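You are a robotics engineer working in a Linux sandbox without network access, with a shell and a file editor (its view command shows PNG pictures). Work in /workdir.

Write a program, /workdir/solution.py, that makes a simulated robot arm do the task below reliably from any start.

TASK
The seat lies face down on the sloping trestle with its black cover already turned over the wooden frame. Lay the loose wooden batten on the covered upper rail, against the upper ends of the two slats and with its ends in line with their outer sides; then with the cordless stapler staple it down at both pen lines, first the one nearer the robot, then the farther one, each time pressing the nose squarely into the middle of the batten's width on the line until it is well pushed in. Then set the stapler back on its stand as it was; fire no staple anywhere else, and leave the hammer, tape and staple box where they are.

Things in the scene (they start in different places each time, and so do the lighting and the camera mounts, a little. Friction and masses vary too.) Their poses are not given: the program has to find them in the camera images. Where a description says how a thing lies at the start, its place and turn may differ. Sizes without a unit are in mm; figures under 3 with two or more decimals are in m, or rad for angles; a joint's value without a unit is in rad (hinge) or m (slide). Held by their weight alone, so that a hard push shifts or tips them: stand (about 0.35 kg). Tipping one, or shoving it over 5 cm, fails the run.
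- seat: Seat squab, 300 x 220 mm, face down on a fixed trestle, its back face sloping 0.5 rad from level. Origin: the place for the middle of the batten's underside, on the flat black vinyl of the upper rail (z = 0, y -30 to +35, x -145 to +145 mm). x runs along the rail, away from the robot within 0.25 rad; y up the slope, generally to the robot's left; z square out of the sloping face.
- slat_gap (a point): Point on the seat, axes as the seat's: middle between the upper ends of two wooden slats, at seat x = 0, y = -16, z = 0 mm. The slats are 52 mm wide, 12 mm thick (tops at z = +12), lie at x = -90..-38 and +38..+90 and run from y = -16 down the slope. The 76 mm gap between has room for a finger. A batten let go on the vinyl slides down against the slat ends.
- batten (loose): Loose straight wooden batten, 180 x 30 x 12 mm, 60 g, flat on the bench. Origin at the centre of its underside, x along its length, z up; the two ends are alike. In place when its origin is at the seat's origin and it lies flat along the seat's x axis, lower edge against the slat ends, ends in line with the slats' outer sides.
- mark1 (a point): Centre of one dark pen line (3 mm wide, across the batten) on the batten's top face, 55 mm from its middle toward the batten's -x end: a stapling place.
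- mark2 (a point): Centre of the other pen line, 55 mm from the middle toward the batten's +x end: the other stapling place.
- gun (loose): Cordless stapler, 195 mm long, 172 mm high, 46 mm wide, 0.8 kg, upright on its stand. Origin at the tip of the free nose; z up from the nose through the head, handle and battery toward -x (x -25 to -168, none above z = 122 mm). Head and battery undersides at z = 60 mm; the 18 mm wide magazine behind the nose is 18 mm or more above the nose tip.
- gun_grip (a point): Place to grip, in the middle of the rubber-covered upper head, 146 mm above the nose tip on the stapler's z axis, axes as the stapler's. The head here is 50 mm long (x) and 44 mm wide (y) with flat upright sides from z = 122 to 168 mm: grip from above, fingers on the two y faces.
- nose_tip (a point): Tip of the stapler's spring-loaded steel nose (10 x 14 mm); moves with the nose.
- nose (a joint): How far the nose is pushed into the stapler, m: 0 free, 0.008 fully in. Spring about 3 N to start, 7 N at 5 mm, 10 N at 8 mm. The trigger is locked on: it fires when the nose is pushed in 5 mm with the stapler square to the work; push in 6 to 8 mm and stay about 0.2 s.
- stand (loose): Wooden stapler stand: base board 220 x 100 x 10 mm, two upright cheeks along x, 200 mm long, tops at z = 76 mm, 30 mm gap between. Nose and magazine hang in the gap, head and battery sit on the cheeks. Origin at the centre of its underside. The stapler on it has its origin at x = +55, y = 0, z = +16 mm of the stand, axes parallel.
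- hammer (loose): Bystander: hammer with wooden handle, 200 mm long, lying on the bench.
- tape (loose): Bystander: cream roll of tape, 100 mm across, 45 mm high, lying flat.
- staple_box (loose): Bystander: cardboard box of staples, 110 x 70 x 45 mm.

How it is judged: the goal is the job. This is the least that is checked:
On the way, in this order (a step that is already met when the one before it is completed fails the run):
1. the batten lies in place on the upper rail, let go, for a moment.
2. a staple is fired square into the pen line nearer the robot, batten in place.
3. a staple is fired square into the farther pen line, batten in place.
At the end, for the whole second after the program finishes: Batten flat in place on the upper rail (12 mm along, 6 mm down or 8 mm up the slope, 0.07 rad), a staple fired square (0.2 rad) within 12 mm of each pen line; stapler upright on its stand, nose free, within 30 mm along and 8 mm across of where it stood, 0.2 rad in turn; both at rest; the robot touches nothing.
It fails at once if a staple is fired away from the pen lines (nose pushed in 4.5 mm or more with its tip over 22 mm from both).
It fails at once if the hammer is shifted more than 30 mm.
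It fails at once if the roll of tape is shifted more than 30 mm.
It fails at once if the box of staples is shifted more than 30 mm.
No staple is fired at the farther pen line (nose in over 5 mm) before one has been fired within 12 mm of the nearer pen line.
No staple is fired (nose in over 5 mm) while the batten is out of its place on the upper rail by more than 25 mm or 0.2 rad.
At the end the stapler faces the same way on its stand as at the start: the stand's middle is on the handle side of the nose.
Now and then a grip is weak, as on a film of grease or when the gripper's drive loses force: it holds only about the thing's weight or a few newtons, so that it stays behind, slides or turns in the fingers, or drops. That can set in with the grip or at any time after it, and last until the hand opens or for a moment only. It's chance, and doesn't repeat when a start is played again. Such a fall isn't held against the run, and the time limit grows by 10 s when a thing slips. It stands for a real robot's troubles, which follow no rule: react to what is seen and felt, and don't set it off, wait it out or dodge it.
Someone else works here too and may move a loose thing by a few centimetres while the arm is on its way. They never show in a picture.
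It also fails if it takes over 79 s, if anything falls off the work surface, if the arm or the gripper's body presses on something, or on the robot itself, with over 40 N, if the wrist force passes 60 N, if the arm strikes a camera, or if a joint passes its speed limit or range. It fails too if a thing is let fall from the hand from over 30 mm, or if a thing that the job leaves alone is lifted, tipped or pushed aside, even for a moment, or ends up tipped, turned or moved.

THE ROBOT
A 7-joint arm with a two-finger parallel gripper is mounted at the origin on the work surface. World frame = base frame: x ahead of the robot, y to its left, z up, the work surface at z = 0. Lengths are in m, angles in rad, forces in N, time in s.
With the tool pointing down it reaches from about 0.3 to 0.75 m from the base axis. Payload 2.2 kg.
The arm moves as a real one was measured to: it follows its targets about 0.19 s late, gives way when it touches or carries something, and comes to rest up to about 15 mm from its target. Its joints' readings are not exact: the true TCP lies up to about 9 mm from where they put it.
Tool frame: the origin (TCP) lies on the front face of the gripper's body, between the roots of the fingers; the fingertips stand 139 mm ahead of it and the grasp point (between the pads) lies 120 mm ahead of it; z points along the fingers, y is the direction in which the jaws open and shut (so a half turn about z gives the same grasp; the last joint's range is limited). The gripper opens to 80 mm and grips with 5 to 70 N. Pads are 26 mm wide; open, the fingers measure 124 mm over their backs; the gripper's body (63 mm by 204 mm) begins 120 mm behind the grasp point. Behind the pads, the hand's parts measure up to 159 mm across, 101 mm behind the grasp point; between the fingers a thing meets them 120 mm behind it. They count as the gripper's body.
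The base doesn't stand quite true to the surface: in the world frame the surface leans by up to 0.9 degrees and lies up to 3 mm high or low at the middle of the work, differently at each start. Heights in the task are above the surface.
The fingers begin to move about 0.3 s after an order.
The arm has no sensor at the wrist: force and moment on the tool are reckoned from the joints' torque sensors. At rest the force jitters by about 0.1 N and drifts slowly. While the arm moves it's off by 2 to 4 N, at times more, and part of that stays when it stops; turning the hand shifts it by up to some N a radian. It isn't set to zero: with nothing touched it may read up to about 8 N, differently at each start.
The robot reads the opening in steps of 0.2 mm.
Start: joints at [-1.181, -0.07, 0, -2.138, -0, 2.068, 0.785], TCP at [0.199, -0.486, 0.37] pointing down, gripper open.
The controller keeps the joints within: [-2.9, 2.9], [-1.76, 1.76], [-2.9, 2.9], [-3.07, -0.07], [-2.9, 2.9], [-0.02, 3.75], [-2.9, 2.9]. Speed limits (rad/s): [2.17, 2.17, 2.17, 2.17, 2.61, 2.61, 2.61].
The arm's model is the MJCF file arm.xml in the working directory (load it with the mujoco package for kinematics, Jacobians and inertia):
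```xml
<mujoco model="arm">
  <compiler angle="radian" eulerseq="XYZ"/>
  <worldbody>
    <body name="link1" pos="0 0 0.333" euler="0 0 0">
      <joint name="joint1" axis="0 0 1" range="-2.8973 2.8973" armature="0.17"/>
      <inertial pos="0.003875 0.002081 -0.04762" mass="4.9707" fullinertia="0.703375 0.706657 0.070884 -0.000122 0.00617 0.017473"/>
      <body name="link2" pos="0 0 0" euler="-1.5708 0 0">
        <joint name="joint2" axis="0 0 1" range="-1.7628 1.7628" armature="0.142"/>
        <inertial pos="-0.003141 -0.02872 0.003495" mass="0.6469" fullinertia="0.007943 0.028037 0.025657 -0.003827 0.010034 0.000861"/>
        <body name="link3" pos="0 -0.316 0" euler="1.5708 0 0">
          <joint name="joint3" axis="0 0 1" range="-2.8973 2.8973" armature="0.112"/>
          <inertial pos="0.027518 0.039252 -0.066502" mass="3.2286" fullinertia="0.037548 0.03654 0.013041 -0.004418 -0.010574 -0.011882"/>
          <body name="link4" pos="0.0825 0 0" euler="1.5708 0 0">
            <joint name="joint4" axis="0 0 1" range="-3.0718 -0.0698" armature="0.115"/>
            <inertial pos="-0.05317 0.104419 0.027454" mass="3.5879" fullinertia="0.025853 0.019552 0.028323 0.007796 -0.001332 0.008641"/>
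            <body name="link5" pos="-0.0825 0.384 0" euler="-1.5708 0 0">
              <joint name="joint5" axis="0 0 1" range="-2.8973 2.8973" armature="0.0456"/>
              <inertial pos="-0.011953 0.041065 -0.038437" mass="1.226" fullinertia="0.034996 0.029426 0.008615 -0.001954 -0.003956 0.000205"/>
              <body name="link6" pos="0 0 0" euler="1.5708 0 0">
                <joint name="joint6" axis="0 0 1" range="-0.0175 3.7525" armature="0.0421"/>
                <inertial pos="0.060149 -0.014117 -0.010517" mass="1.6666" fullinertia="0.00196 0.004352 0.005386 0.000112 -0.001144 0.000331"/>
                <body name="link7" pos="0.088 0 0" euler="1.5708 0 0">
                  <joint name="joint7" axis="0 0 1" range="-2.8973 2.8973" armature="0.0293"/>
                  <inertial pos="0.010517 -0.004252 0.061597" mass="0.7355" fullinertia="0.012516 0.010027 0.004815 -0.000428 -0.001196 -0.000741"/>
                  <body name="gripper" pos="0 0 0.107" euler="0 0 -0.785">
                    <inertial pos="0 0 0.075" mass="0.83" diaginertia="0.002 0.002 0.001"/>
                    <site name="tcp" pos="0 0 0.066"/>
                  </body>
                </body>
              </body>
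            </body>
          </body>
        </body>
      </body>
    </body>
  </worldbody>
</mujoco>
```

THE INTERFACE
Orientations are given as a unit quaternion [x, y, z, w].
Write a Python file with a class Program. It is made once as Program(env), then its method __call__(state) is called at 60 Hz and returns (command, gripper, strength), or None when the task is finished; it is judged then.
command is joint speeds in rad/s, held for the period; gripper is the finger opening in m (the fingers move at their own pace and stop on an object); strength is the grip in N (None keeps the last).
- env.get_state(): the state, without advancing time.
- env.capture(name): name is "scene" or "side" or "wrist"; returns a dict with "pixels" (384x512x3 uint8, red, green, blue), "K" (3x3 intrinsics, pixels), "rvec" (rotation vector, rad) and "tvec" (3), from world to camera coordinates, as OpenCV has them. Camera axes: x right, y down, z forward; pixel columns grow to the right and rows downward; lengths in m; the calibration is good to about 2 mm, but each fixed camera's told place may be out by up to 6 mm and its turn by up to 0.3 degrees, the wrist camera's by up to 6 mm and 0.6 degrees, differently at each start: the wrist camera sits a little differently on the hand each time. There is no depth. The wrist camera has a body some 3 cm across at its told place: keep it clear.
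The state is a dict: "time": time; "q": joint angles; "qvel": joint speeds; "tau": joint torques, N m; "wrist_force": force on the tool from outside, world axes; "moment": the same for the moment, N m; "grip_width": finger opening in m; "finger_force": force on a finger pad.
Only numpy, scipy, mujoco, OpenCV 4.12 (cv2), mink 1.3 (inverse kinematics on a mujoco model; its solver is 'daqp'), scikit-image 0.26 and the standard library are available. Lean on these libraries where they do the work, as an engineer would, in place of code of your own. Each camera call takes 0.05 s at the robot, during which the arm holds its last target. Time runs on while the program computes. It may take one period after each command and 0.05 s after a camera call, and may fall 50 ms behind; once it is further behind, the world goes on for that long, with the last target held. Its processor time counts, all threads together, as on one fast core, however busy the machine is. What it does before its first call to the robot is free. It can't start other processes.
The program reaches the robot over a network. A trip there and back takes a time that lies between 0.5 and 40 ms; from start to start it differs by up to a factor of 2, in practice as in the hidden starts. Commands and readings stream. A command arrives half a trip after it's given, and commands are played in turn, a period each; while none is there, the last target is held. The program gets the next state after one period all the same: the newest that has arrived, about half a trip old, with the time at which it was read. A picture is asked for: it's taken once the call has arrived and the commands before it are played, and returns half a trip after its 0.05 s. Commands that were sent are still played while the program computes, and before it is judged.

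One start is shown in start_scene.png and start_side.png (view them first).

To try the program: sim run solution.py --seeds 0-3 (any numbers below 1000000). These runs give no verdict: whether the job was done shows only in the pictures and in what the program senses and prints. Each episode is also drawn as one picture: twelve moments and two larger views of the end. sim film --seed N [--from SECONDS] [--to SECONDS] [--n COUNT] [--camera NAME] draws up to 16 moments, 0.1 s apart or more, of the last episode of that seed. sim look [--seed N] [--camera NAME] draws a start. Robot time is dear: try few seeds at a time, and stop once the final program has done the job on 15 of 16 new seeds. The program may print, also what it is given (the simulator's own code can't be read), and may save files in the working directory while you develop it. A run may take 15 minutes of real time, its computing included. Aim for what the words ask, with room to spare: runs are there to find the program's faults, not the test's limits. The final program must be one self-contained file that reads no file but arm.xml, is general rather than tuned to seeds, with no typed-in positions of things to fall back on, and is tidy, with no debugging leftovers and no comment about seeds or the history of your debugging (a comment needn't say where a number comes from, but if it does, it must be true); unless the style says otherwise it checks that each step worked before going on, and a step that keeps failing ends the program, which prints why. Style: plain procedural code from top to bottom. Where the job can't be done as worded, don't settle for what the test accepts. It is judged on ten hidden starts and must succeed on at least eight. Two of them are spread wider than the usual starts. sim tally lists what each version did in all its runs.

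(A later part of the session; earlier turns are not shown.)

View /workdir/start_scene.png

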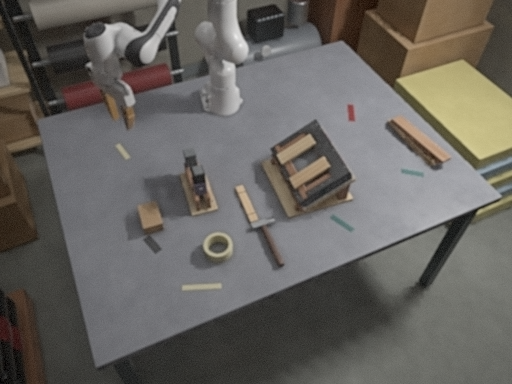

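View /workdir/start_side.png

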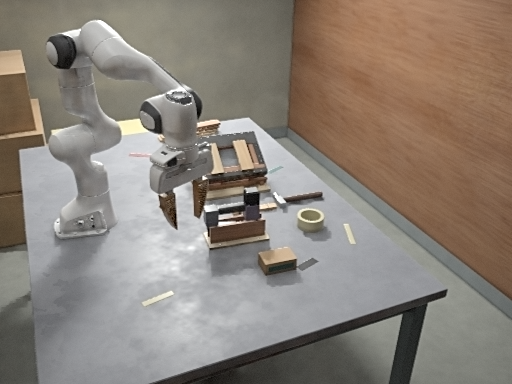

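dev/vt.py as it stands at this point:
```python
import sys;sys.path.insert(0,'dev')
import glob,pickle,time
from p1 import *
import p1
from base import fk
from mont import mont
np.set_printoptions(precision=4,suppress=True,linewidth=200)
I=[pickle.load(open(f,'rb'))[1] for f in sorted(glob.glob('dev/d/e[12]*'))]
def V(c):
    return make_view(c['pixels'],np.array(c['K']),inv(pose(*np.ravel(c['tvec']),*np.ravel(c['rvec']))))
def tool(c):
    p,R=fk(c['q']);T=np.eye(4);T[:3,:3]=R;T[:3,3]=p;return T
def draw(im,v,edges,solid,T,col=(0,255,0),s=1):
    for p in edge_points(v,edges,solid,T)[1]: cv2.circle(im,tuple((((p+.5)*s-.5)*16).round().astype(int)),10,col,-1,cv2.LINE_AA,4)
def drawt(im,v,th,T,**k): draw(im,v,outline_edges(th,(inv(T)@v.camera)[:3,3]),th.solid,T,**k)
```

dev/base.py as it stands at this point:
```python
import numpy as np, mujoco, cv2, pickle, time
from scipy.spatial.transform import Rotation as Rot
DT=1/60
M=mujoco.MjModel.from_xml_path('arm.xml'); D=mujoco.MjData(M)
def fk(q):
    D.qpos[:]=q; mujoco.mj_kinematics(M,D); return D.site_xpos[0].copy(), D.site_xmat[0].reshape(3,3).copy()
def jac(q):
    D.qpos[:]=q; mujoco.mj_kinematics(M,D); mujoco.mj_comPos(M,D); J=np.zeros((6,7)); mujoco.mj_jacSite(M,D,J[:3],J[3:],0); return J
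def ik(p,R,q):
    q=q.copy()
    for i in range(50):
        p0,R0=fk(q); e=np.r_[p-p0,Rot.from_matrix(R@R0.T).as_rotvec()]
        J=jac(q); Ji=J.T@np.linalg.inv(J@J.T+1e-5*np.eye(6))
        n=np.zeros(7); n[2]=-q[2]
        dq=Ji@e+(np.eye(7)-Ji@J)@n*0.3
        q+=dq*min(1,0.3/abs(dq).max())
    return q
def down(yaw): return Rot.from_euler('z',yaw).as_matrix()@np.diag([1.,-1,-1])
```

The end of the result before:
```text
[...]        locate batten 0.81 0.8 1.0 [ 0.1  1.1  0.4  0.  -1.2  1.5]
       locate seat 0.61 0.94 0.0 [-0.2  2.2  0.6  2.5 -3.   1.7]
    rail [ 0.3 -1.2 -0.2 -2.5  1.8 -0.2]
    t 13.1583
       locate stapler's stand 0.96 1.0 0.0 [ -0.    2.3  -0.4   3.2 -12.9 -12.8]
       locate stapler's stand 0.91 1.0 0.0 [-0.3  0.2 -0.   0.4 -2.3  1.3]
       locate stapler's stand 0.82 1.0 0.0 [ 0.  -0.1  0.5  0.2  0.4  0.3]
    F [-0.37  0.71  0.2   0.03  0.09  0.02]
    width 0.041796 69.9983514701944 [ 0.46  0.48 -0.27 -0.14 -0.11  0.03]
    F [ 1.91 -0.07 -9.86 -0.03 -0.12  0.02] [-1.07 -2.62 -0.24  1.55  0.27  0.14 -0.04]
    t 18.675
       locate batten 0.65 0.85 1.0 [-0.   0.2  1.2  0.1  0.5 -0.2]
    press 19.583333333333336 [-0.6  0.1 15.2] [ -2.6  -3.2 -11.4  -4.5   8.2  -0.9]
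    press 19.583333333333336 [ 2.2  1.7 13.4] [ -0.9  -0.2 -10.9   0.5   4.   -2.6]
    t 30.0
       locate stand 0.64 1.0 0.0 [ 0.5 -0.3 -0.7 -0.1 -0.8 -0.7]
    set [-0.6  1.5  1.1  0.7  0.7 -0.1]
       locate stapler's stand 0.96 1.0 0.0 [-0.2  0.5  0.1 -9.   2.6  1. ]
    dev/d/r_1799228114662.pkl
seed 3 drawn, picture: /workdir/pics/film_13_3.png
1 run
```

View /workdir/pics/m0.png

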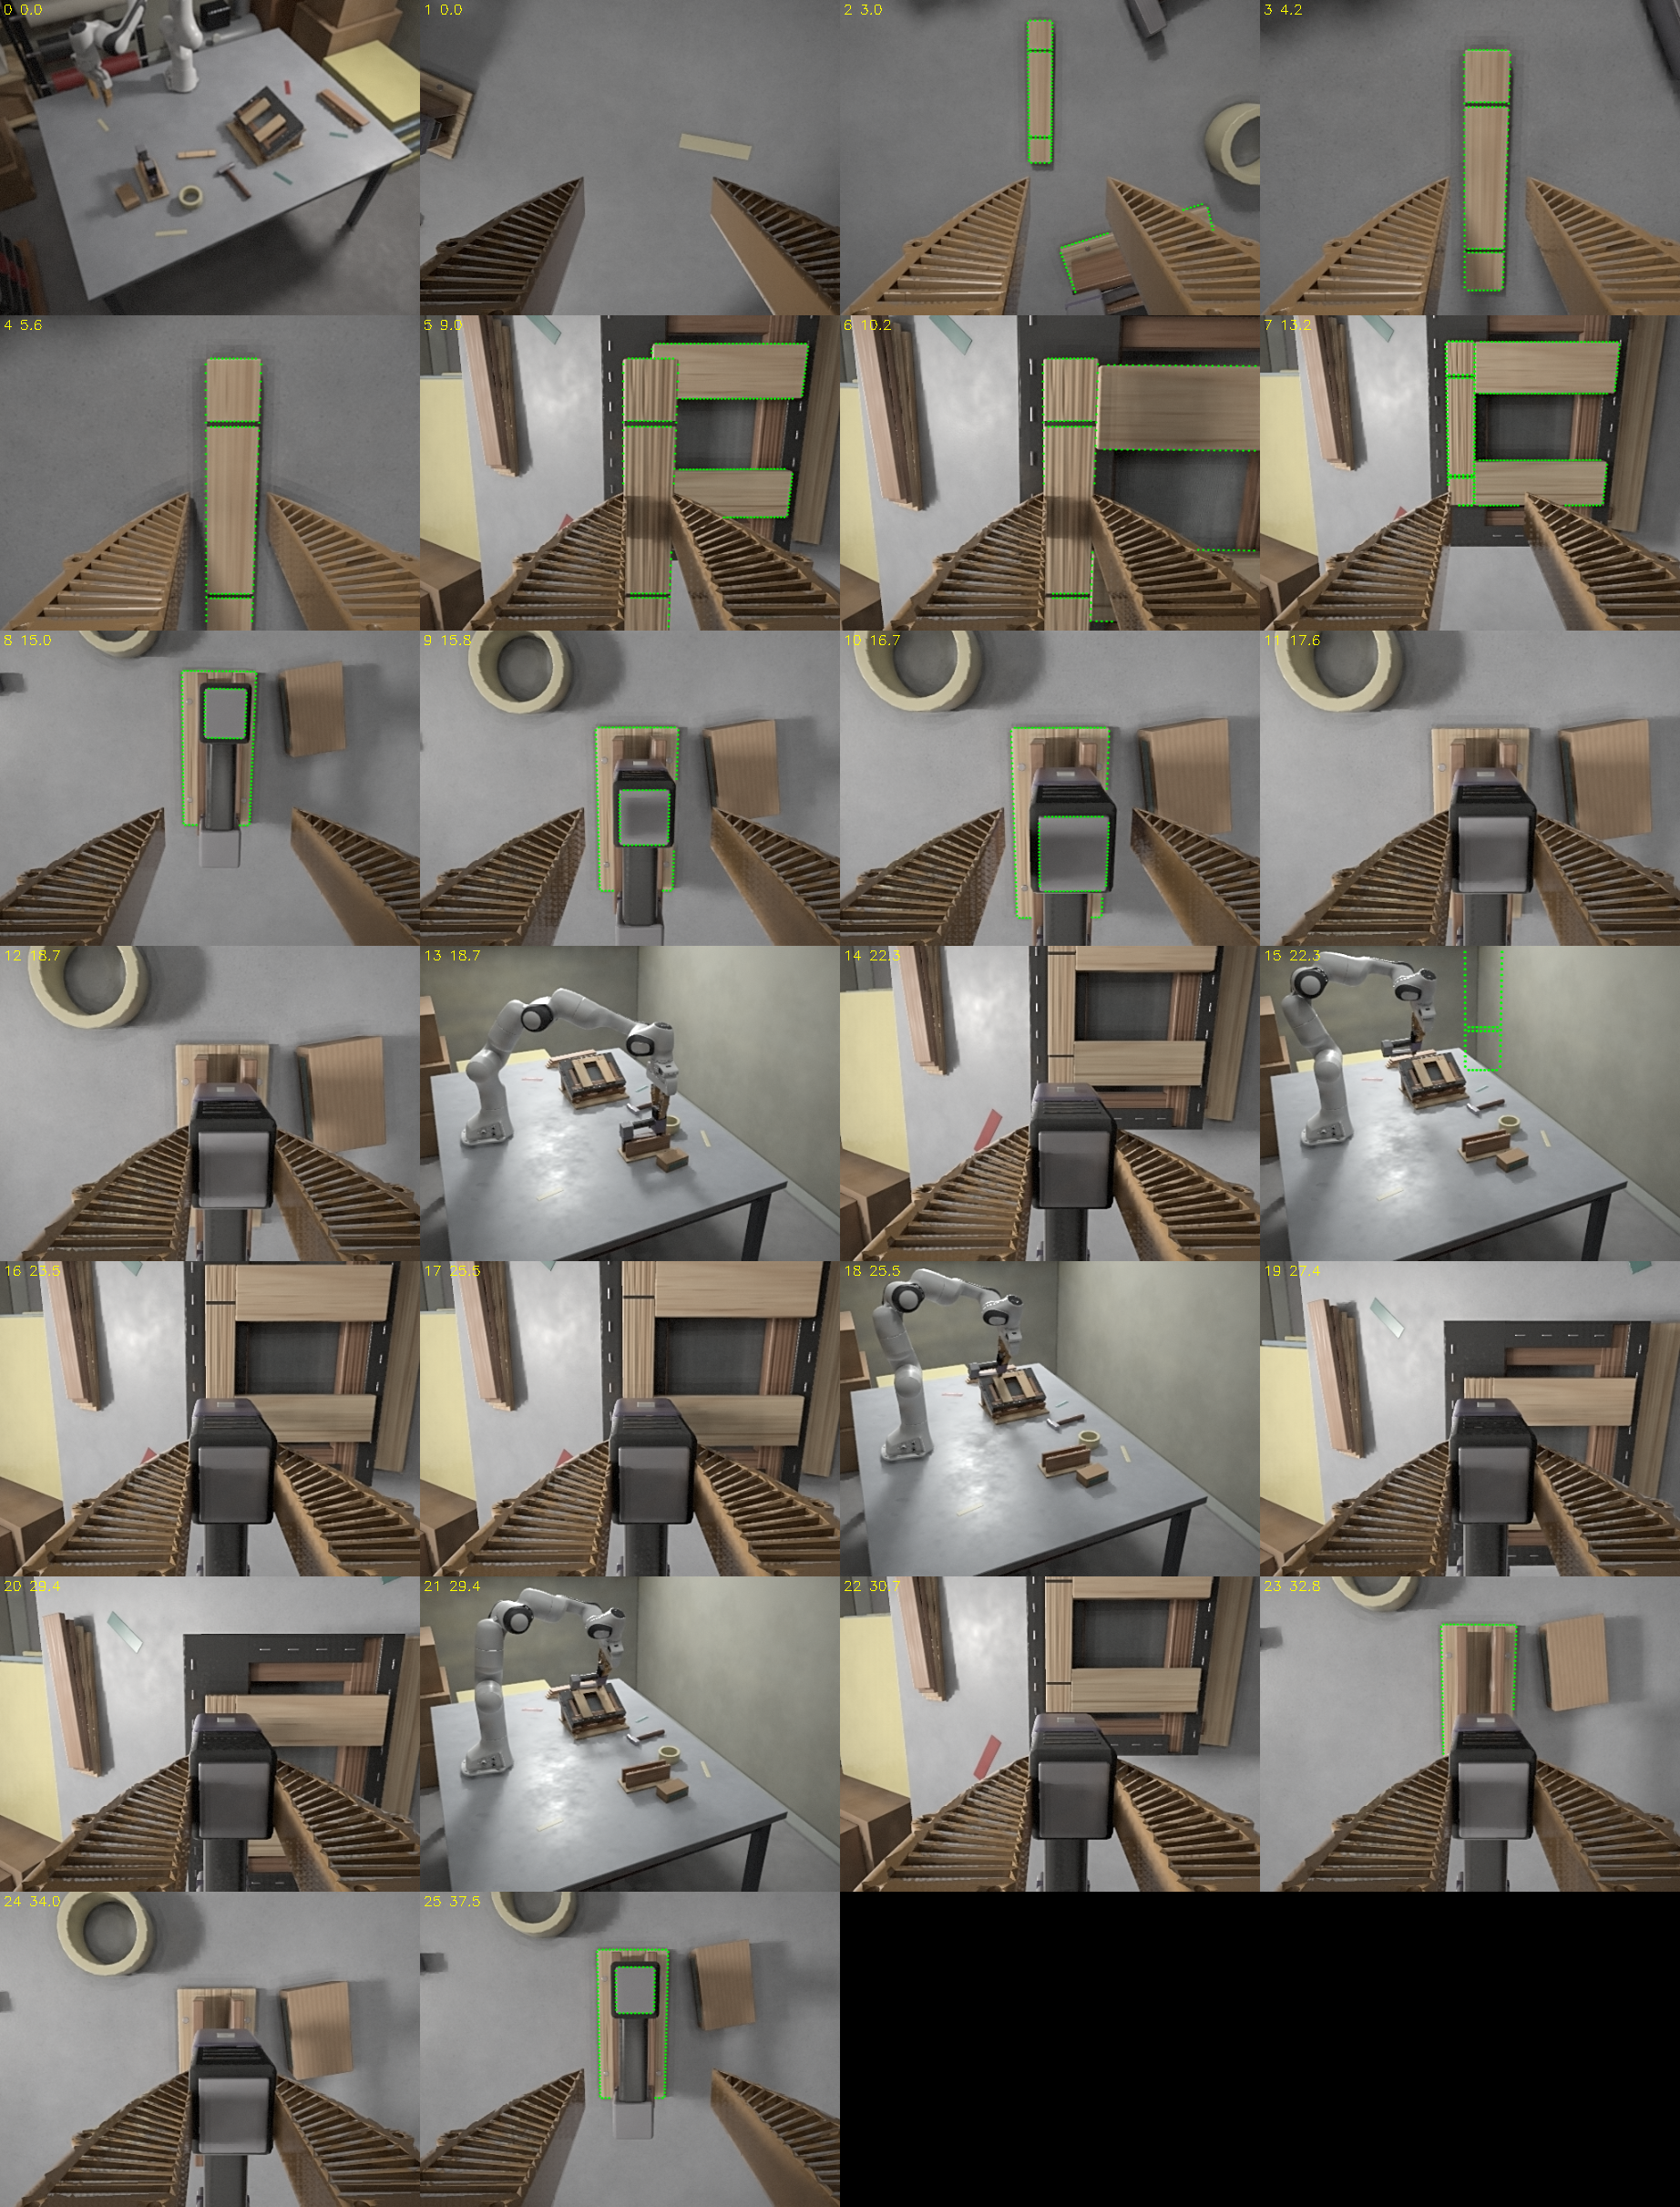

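```bash
cd /workdir; cat > dev/ts.py <<'E'
from vt import *
from p2h import *
f=sys.argv[1]
if f=='last': f=sorted(glob.glob('dev/d/r_*'))[-1]
L,S,N=pickle.load(open(f,'rb'));t0,t1,k=float(sys.argv[2]),float(sys.argv[3]),int(sys.argv[4])
np.set_printoptions(precision=2)
T0=None
for st,tg,pl,er,tr,wr,op in L[::k]:
    if t0<=st['time']<=t1:
        T=tq(st['q']+RO)@inv(GUN_GRASP)
        if T0 is None:T0=T
        R=T[:3,:3]
        print('%.2f'%st['time'],(coords(inv(T0)@T)*1e3).round(1),'plan',((inv(T0)@tq(pl)@inv(GUN_GRASP))[:3,3]*1e3).round(1),'F',R.T@st['wrist_force'],'M',R.T@st['moment'],'ff',(R.T@wr[:3])[2].round(1),'w %.1f %.1f'%(st['grip_width']*1e3,st['finger_force']))
E
cat > dev/p2h.py <<'E'
from base import fk,np
RO=np.array([0, -0.0055, 0.001, -0.004, 0.0237, -0.0135, -0.0024])
def tq(q):
    p,R=fk(q);T=np.eye(4);T[:3,:3]=R;T[:3,3]=p;return T
E
python dev/ts.py last 16.6 19 6; echo; python dev/ts.py last 23.4 26.4 4;python - <<'E'
import sys;sys.path.insert(0,'dev')
from vt import *
L,S,N=pickle.load(open(sorted(glob.glob('dev/d/r_*'))[-1],'rb'))
mont([S[i]['pixels'][120:384,190:380] for i in (11,14,17)]+[S[22]['pixels'][0:264,190:380]],'pics/m0.png',4,2.6)
E
```

View /workdir/pics/m0.png

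View /workdir/pics/film_13_3.png

```text
16.66 [ 0.  0. -0. -0.  0. -0.] plan [ 0.6  0.8 -0.4] F [-0.47  0.35  0.44] M [0.01 0.08 0.01] ff 0.0 w 79.9 0.0
16.82 [ 0.2  0.4 -0.   0.3 -0.1  1. ] plan [ 0.6  0.8 -0.4] F [-1.07 -0.13 -0.04] M [-0.03  0.14 -0.01] ff 0.0 w 79.9 0.0
16.93 [ 0.3  0.5 -0.   0.4 -0.2  1.5] plan [ 0.6  0.8 -0.4] F [-1.34  0.44  0.12] M [ 0.01  0.15 -0.01] ff 0.0 w 79.9 0.0
17.02 [ 0.3  0.5 -0.   0.4 -0.2  1.7] plan [ 0.6  0.8 -0.4] F [-0.98  0.28  0.06] M [0.01 0.14 0.01] ff 0.0 w 79.9 0.0
17.12 [ 0.3  0.5 -0.   0.4 -0.2  1.8] plan [ 0.6  0.8 -0.4] F [-0.93  0.27  0.18] M [0.01 0.13 0.01] ff 0.0 w 74.6 0.0
17.23 [ 0.3  0.5 -0.   0.4 -0.2  1.7] plan [ 0.6  0.8 -0.4] F [-0.68  0.7   0.16] M [0.02 0.1  0.02] ff 0.0 w 65.1 0.0
17.32 [ 0.3  0.5 -0.   0.5 -0.2  1.7] plan [ 0.6  0.8 -0.4] F [-0.59  0.62  0.33] M [0.03 0.12 0.01] ff 0.0 w 55.2 0.0
17.43 [ 0.3  0.6 -0.   0.6 -0.3  1.9] plan [ 0.6  0.8 -0.4] F [-1.22  0.89  0.62] M [0.04 0.12 0.05] ff 0.0 w 45.2 0.0
17.52 [ 0.4  0.4 -0.   0.8 -0.7  2.1] plan [ 0.6  0.8 -0.4] F [0.39 0.43 0.09] M [-0.16 -0.05  0.03] ff 0.0 w 41.8 70.0
17.69 [ 0.4  0.4 -0.   0.8 -0.7  2.1] plan [ 0.6  0.8 -0.4] F [ 0.3   0.37 -0.18] M [-0.18 -0.08  0.02] ff 2.6 w 41.8 70.0
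17.79 [ 0.4  0.4 -0.   0.8 -0.7  2.1] plan [ 0.6  0.8 -0.4] F [ 0.4   0.64 -0.2 ] M [-0.16 -0.09  0.03] ff 6.5 w 41.8 70.0
17.89 [ 0.5  0.4  0.1  0.6 -1.   2.1] plan [0.6 0.8 0.6] F [-0.15  0.79 -2.64] M [-0.07  0.1   0.02] ff 7.8 w 41.8 70.0
17.99 [ 0.8  0.3  1.   0.4 -1.6  2.2] plan [ 0.8  0.9 10.7] F [  0.08   1.1  -11.79] M [ 0.04 -0.19  0.05] ff 7.8 w 41.8 70.0
18.09 [0.7 2.  7.  3.5 0.5 3.5] plan [ 0.8  0.9 14.6] F [ 0.39  1.02 -7.42] M [ 0.04 -0.02  0.04] ff 7.8 w 41.8 70.0
18.19 [1.4 3.2 9.5 5.2 0.9 5. ] plan [ 0.8  0.9 14.6] F [ 2.11 -1.62 -8.78] M [-0.1  -0.24 -0.06] ff 7.8 w 41.8 70.0
18.29 [1.5 3.2 9.7 5.2 0.8 5.1] plan [ 0.8  0.9 14.6] F [ 1.94 -1.44 -8.5 ] M [-0.12 -0.19 -0.06] ff 7.8 w 41.8 70.0
18.39 [ 1.8  3.1 10.5  4.6 -0.2  5.1] plan [ 0.8  0.9 14.6] F [ 2.08 -1.91 -8.64] M [-0.17 -0.21 -0.05] ff 7.8 w 41.8 70.0
18.49 [ 2.1  2.9 11.8  3.9 -1.5  5.1] plan [ 0.8  0.9 14.6] F [ 1.83 -1.88 -9.7 ] M [-0.15 -0.13 -0.06] ff 7.8 w 41.8 70.0
18.59 [ 2.2  2.7 13.4  3.5 -2.4  4.9] plan [ 0.8  0.9 14.6] F [ 1.55 -0.85 -9.55] M [-0.07 -0.13 -0.02] ff 7.8 w 41.8 70.0
18.82 [ 1.7  1.9 15.5  2.7 -3.1  3.7] plan [ 0.8  0.9 14.7] F [  1.73   0.89 -10.15] M [ 0.01 -0.16  0.06] ff 7.8 w 41.8 70.0
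18.92 [ 1.5  1.6 15.7  2.6 -2.9  3.3] plan [ 1.   0.9 23.6] F [  1.09   1.21 -10.69] M [ 0.03 -0.11  0.07] ff 7.8 w 41.8 70.0

23.44 [ 0.  0.  0.  0. -0. -0.] plan [-0.7  0.5  2.7] F [ 1.69 -3.2  -7.31] M [-2.28 -0.2   0.09] ff 6.8 w 41.8 70.0
23.51 [-0.2 -0.1  0.4 -1.  -0.2  1. ] plan [-0.7  0.5  2.7] F [ 1.47 -3.17 -7.74] M [-2.27 -0.18  0.1 ] ff 6.8 w 41.8 70.0
23.64 [-0.7  0.3  1.6 -2.  -0.8  2.7] plan [-0.7  0.5  2.6] F [ 1.88 -3.36 -8.37] M [-2.28 -0.19  0.08] ff 6.8 w 41.8 70.0
23.71 [-0.8  0.6  2.  -2.2 -1.3  3.3] plan [-0.6  0.5  1.7] F [ 1.2  -3.02 -7.93] M [-2.23 -0.13  0.1 ] ff 6.8 w 41.8 70.0
23.77 [-0.8  0.7  2.2 -2.2 -1.5  3.5] plan [-0.6  0.6 -0.2] F [ 1.21 -2.81 -7.91] M [-2.21 -0.17  0.1 ] ff 6.8 w 41.8 70.0
23.84 [-1.2  0.4  1.7 -2.3 -0.6  3.8] plan [-0.6  0.6 -3. ] F [ 0.65 -1.93 -6.63] M [-2.18 -0.15  0.12] ff 6.8 w 41.8 70.0
23.91 [-1.9 -0.2  0.3 -2.6  0.8  4.2] plan [-0.5  0.6 -6.4] F [ 0.25 -2.85 -5.99] M [-2.22 -0.11  0.07] ff 6.8 w 41.8 70.0
23.98 [-2.3 -1.2 -2.3 -3.6  1.7  4.2] plan [-0.5  0.6 -9.9] F [-0.07 -2.47 -5.58] M [-2.24 -0.12  0.1 ] ff 6.8 w 41.8 70.0
24.04 [-2.4 -2.1 -5.7 -4.9  2.1  3.6] plan [ -0.6   0.6 -13.1] F [ 1.76 -3.4  -5.16] M [-2.33 -0.3   0.07] ff 6.9 w 41.8 70.0
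24.11 [-2.6 -2.7 -9.3 -5.8  2.6  3.2] plan [ -0.6   0.5 -15.5] F [ 1.1  -3.36 -6.81] M [-2.29 -0.21  0.07] ff 6.9 w 41.8 70.0
24.18 [ -2.7  -2.8 -12.4  -6.2   3.    3.1] plan [ -0.6   0.5 -16.8] F [-0.95 -3.47 -4.34] M [-2.23  0.02  0.06] ff 6.9 w 41.8 70.0
24.24 [ -2.6  -2.8 -13.4  -6.4   2.7   3.3] plan [ -0.7   0.5 -17.3] F [-2.2  -3.05 -2.35] M [-2.39  0.37  0.08] ff 6.9 w 41.8 70.0
24.31 [ -2.1  -2.8 -13.3  -6.4   1.7   3.2] plan [ -0.7   0.5 -17.3] F [-1.88 -2.7  -2.39] M [-2.2   0.21  0.09] ff 6.9 w 41.8 70.0
24.38 [ -1.9  -2.8 -13.3  -6.5   1.1   3.2] plan [ -0.7   0.5 -17.3] F [-1.68 -2.24 -2.19] M [-2.14  0.2   0.11] ff 5.2 w 41.8 70.0
24.44 [ -1.9  -2.8 -13.3  -6.5   1.1   3.2] plan [ -0.7   0.5 -17.3] F [-1.89 -2.24 -2.18] M [-2.16  0.23  0.11] ff 3.5 w 41.8 70.0
24.51 [ -1.9  -2.8 -13.3  -6.5   1.1   3.2] plan [ -0.7   0.5 -17.3] F [-1.67 -2.35 -1.87] M [-2.14  0.23  0.1 ] ff 1.9 w 41.8 70.0
24.57 [ -2.1  -2.8 -13.5  -6.5   1.6   3.3] plan [ -0.7   0.5 -17.3] F [-1.22 -2.45 -1.46] M [-2.29 -0.06  0.09] ff 0.2 w 41.8 70.0
24.64 [ -2.2  -2.8 -14.1  -6.7   1.9   3.4] plan [ -0.7   0.5 -17.3] F [-0.5  -2.76 -0.87] M [-2.24 -0.19  0.09] ff -1.5 w 41.8 70.0
24.71 [ -2.3  -2.8 -15.2  -6.9   2.4   3.5] plan [ -0.7   0.5 -17.3] F [-0.59 -3.17  0.23] M [-2.27 -0.26  0.07] ff -3.1 w 41.8 70.0
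24.77 [ -2.4  -2.8 -16.6  -7.    3.2   3.5] plan [ -0.7   0.5 -17.3] F [-0.25 -3.89  1.  ] M [-2.3  -0.31  0.04] ff -4.8 w 41.8 70.0
24.84 [ -2.4  -2.8 -18.   -7.    4.1   3.5] plan [ -0.7   0.5 -17.3] F [ 0.29 -3.8   0.72] M [-2.28 -0.35  0.03] ff -6.5 w 41.8 70.0
24.91 [ -2.5  -2.8 -19.1  -7.1   4.8   3.7] plan [ -0.7   0.5 -17.3] F [ 0.35 -3.7   1.72] M [-2.3  -0.42  0.06] ff -8.1 w 41.8 70.0
24.98 [ -2.5  -2.7 -19.5  -7.4   4.7   4.1] plan [ -0.7   0.5 -17.3] F [ 0.78 -3.89  2.35] M [-2.57 -0.46  0.05] ff -9.8 w 41.8 70.0
25.04 [ -2.7  -2.8 -19.8  -7.5   4.9   4.2] plan [ -0.7   0.5 -17.3] F [ 1.02 -3.17  2.24] M [-2.51 -0.63  0.1 ] ff -11.5 w 41.8 70.0
25.11 [ -2.8  -2.8 -19.9  -7.5   5.2   4.1] plan [ -0.7   0.5 -17.3] F [ 1.29 -2.68  2.84] M [-2.34 -0.77  0.1 ] ff -12.7 w 41.8 70.0
25.18 [ -3.1  -2.8 -20.4  -7.3   6.1   4. ] plan [ -0.7   0.5 -17.3] F [ 1.98 -3.13  3.46] M [-2.37 -1.11  0.08] ff -12.7 w 41.8 70.0
25.24 [ -3.2  -2.7 -20.7  -7.    6.8   3.7] plan [ -0.7   0.5 -17.3] F [ 0.27 -2.86  7.36] M [-2.35 -0.47  0.1 ] ff -12.7 w 41.8 70.0
25.31 [ -3.2  -2.7 -20.7  -7.    6.8   3.7] plan [ -0.7   0.5 -17.3] F [ 1.1 -3.   7.7] M [-2.36 -0.64  0.1 ] ff -12.7 w 41.8 70.0
25.38 [ -3.2  -2.7 -20.7  -7.    6.8   3.7] plan [ -0.7   0.5 -17.3] F [ 1.39 -3.1   7.7 ] M [-2.38 -0.67  0.08] ff -12.7 w 41.8 70.0
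25.44 [ -3.2  -2.7 -20.7  -7.    6.8   3.7] plan [ -0.7   0.5 -17.3] F [ 0.99 -2.96  7.61] M [-2.37 -0.62  0.09] ff -12.7 w 41.8 70.0
25.63 [ -3.2  -2.7 -20.7  -7.    6.8   3.7] plan [ -0.7   0.5 -17.3] F [ 1.07 -3.23  7.63] M [-2.37 -0.64  0.09] ff -6.2 w 41.8 70.0
25.70 [ -3.1  -2.7 -20.6  -7.    6.7   3.7] plan [ -0.7   0.5 -17.3] F [ 0.85 -3.14  6.81] M [-2.39 -0.61  0.11] ff 0.3 w 41.8 70.0
25.77 [ -2.8  -2.8 -20.3  -6.8   6.1   3.4] plan [ -0.7   0.5 -17.3] F [ 0.49 -2.46  1.98] M [-2.19 -0.36  0.11] ff 6.9 w 41.8 70.0
25.83 [ -1.8  -2.8 -18.9  -6.5   3.5   3.2] plan [ -0.6   0.5 -15.9] F [-1.07 -3.41  0.59] M [-2.32  0.68  0.08] ff 6.9 w 41.8 70.0
25.90 [ -0.1  -2.6 -15.5  -6.   -1.7   3. ] plan [-0.4  0.7 -6.1] F [-1.13 -3.89 -3.69] M [-2.41  0.29  0.06] ff 6.9 w 41.8 70.0
25.97 [ 1.2 -1.3 -7.2 -2.8 -6.3  2.9] plan [-0.4  0.7  7.9] F [  2.52  -4.9  -13.98] M [-2.28 -0.22  0.01] ff 6.8 w 41.8 70.0
26.03 [ 0.6 -0.2  5.5 -1.6 -5.7  5.9] plan [-0.7  0.6 15.3] F [-0.7  -3.83 -6.51] M [-2.25 -0.04  0.04] ff 6.8 w 41.8 70.0
26.10 [-0.4  0.2 15.8 -2.6 -3.8  8.1] plan [-0.7  0.6 15.7] F [ 0.76 -2.25 -3.85] M [-2.2   0.03  0.11] ff 6.8 w 41.8 70.0
26.17 [-0.3  0.7 18.4 -2.7 -3.6  9.1] plan [ 0.9  0.6 15.5] F [ 2.47 -0.99 -7.72] M [-1.79 -0.41  0.08] ff 6.8 w 41.8 70.0
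26.23 [-0.5  0.6 17.7 -2.5 -2.   8.9] plan [ 9.5  0.5 14.5] F [-0.71 -2.87 -8.04] M [-2.39 -0.03  0.11] ff 6.8 w 41.8 70.0
26.30 [ 2.5  0.9 16.2 -0.8  1.9  9.4] plan [26.7  0.5 12.5] F [-5.97 -3.55 -7.23] M [-2.24  0.97  0.03] ff 6.8 w 41.8 70.0
26.37 [12.7  0.6 13.8 -1.7  9.4 10.2] plan [50.   0.8  9.8] F [-5.21 -4.   -5.78] M [-2.29  0.87  0.02] ff 6.8 w 41.8 70.0
```

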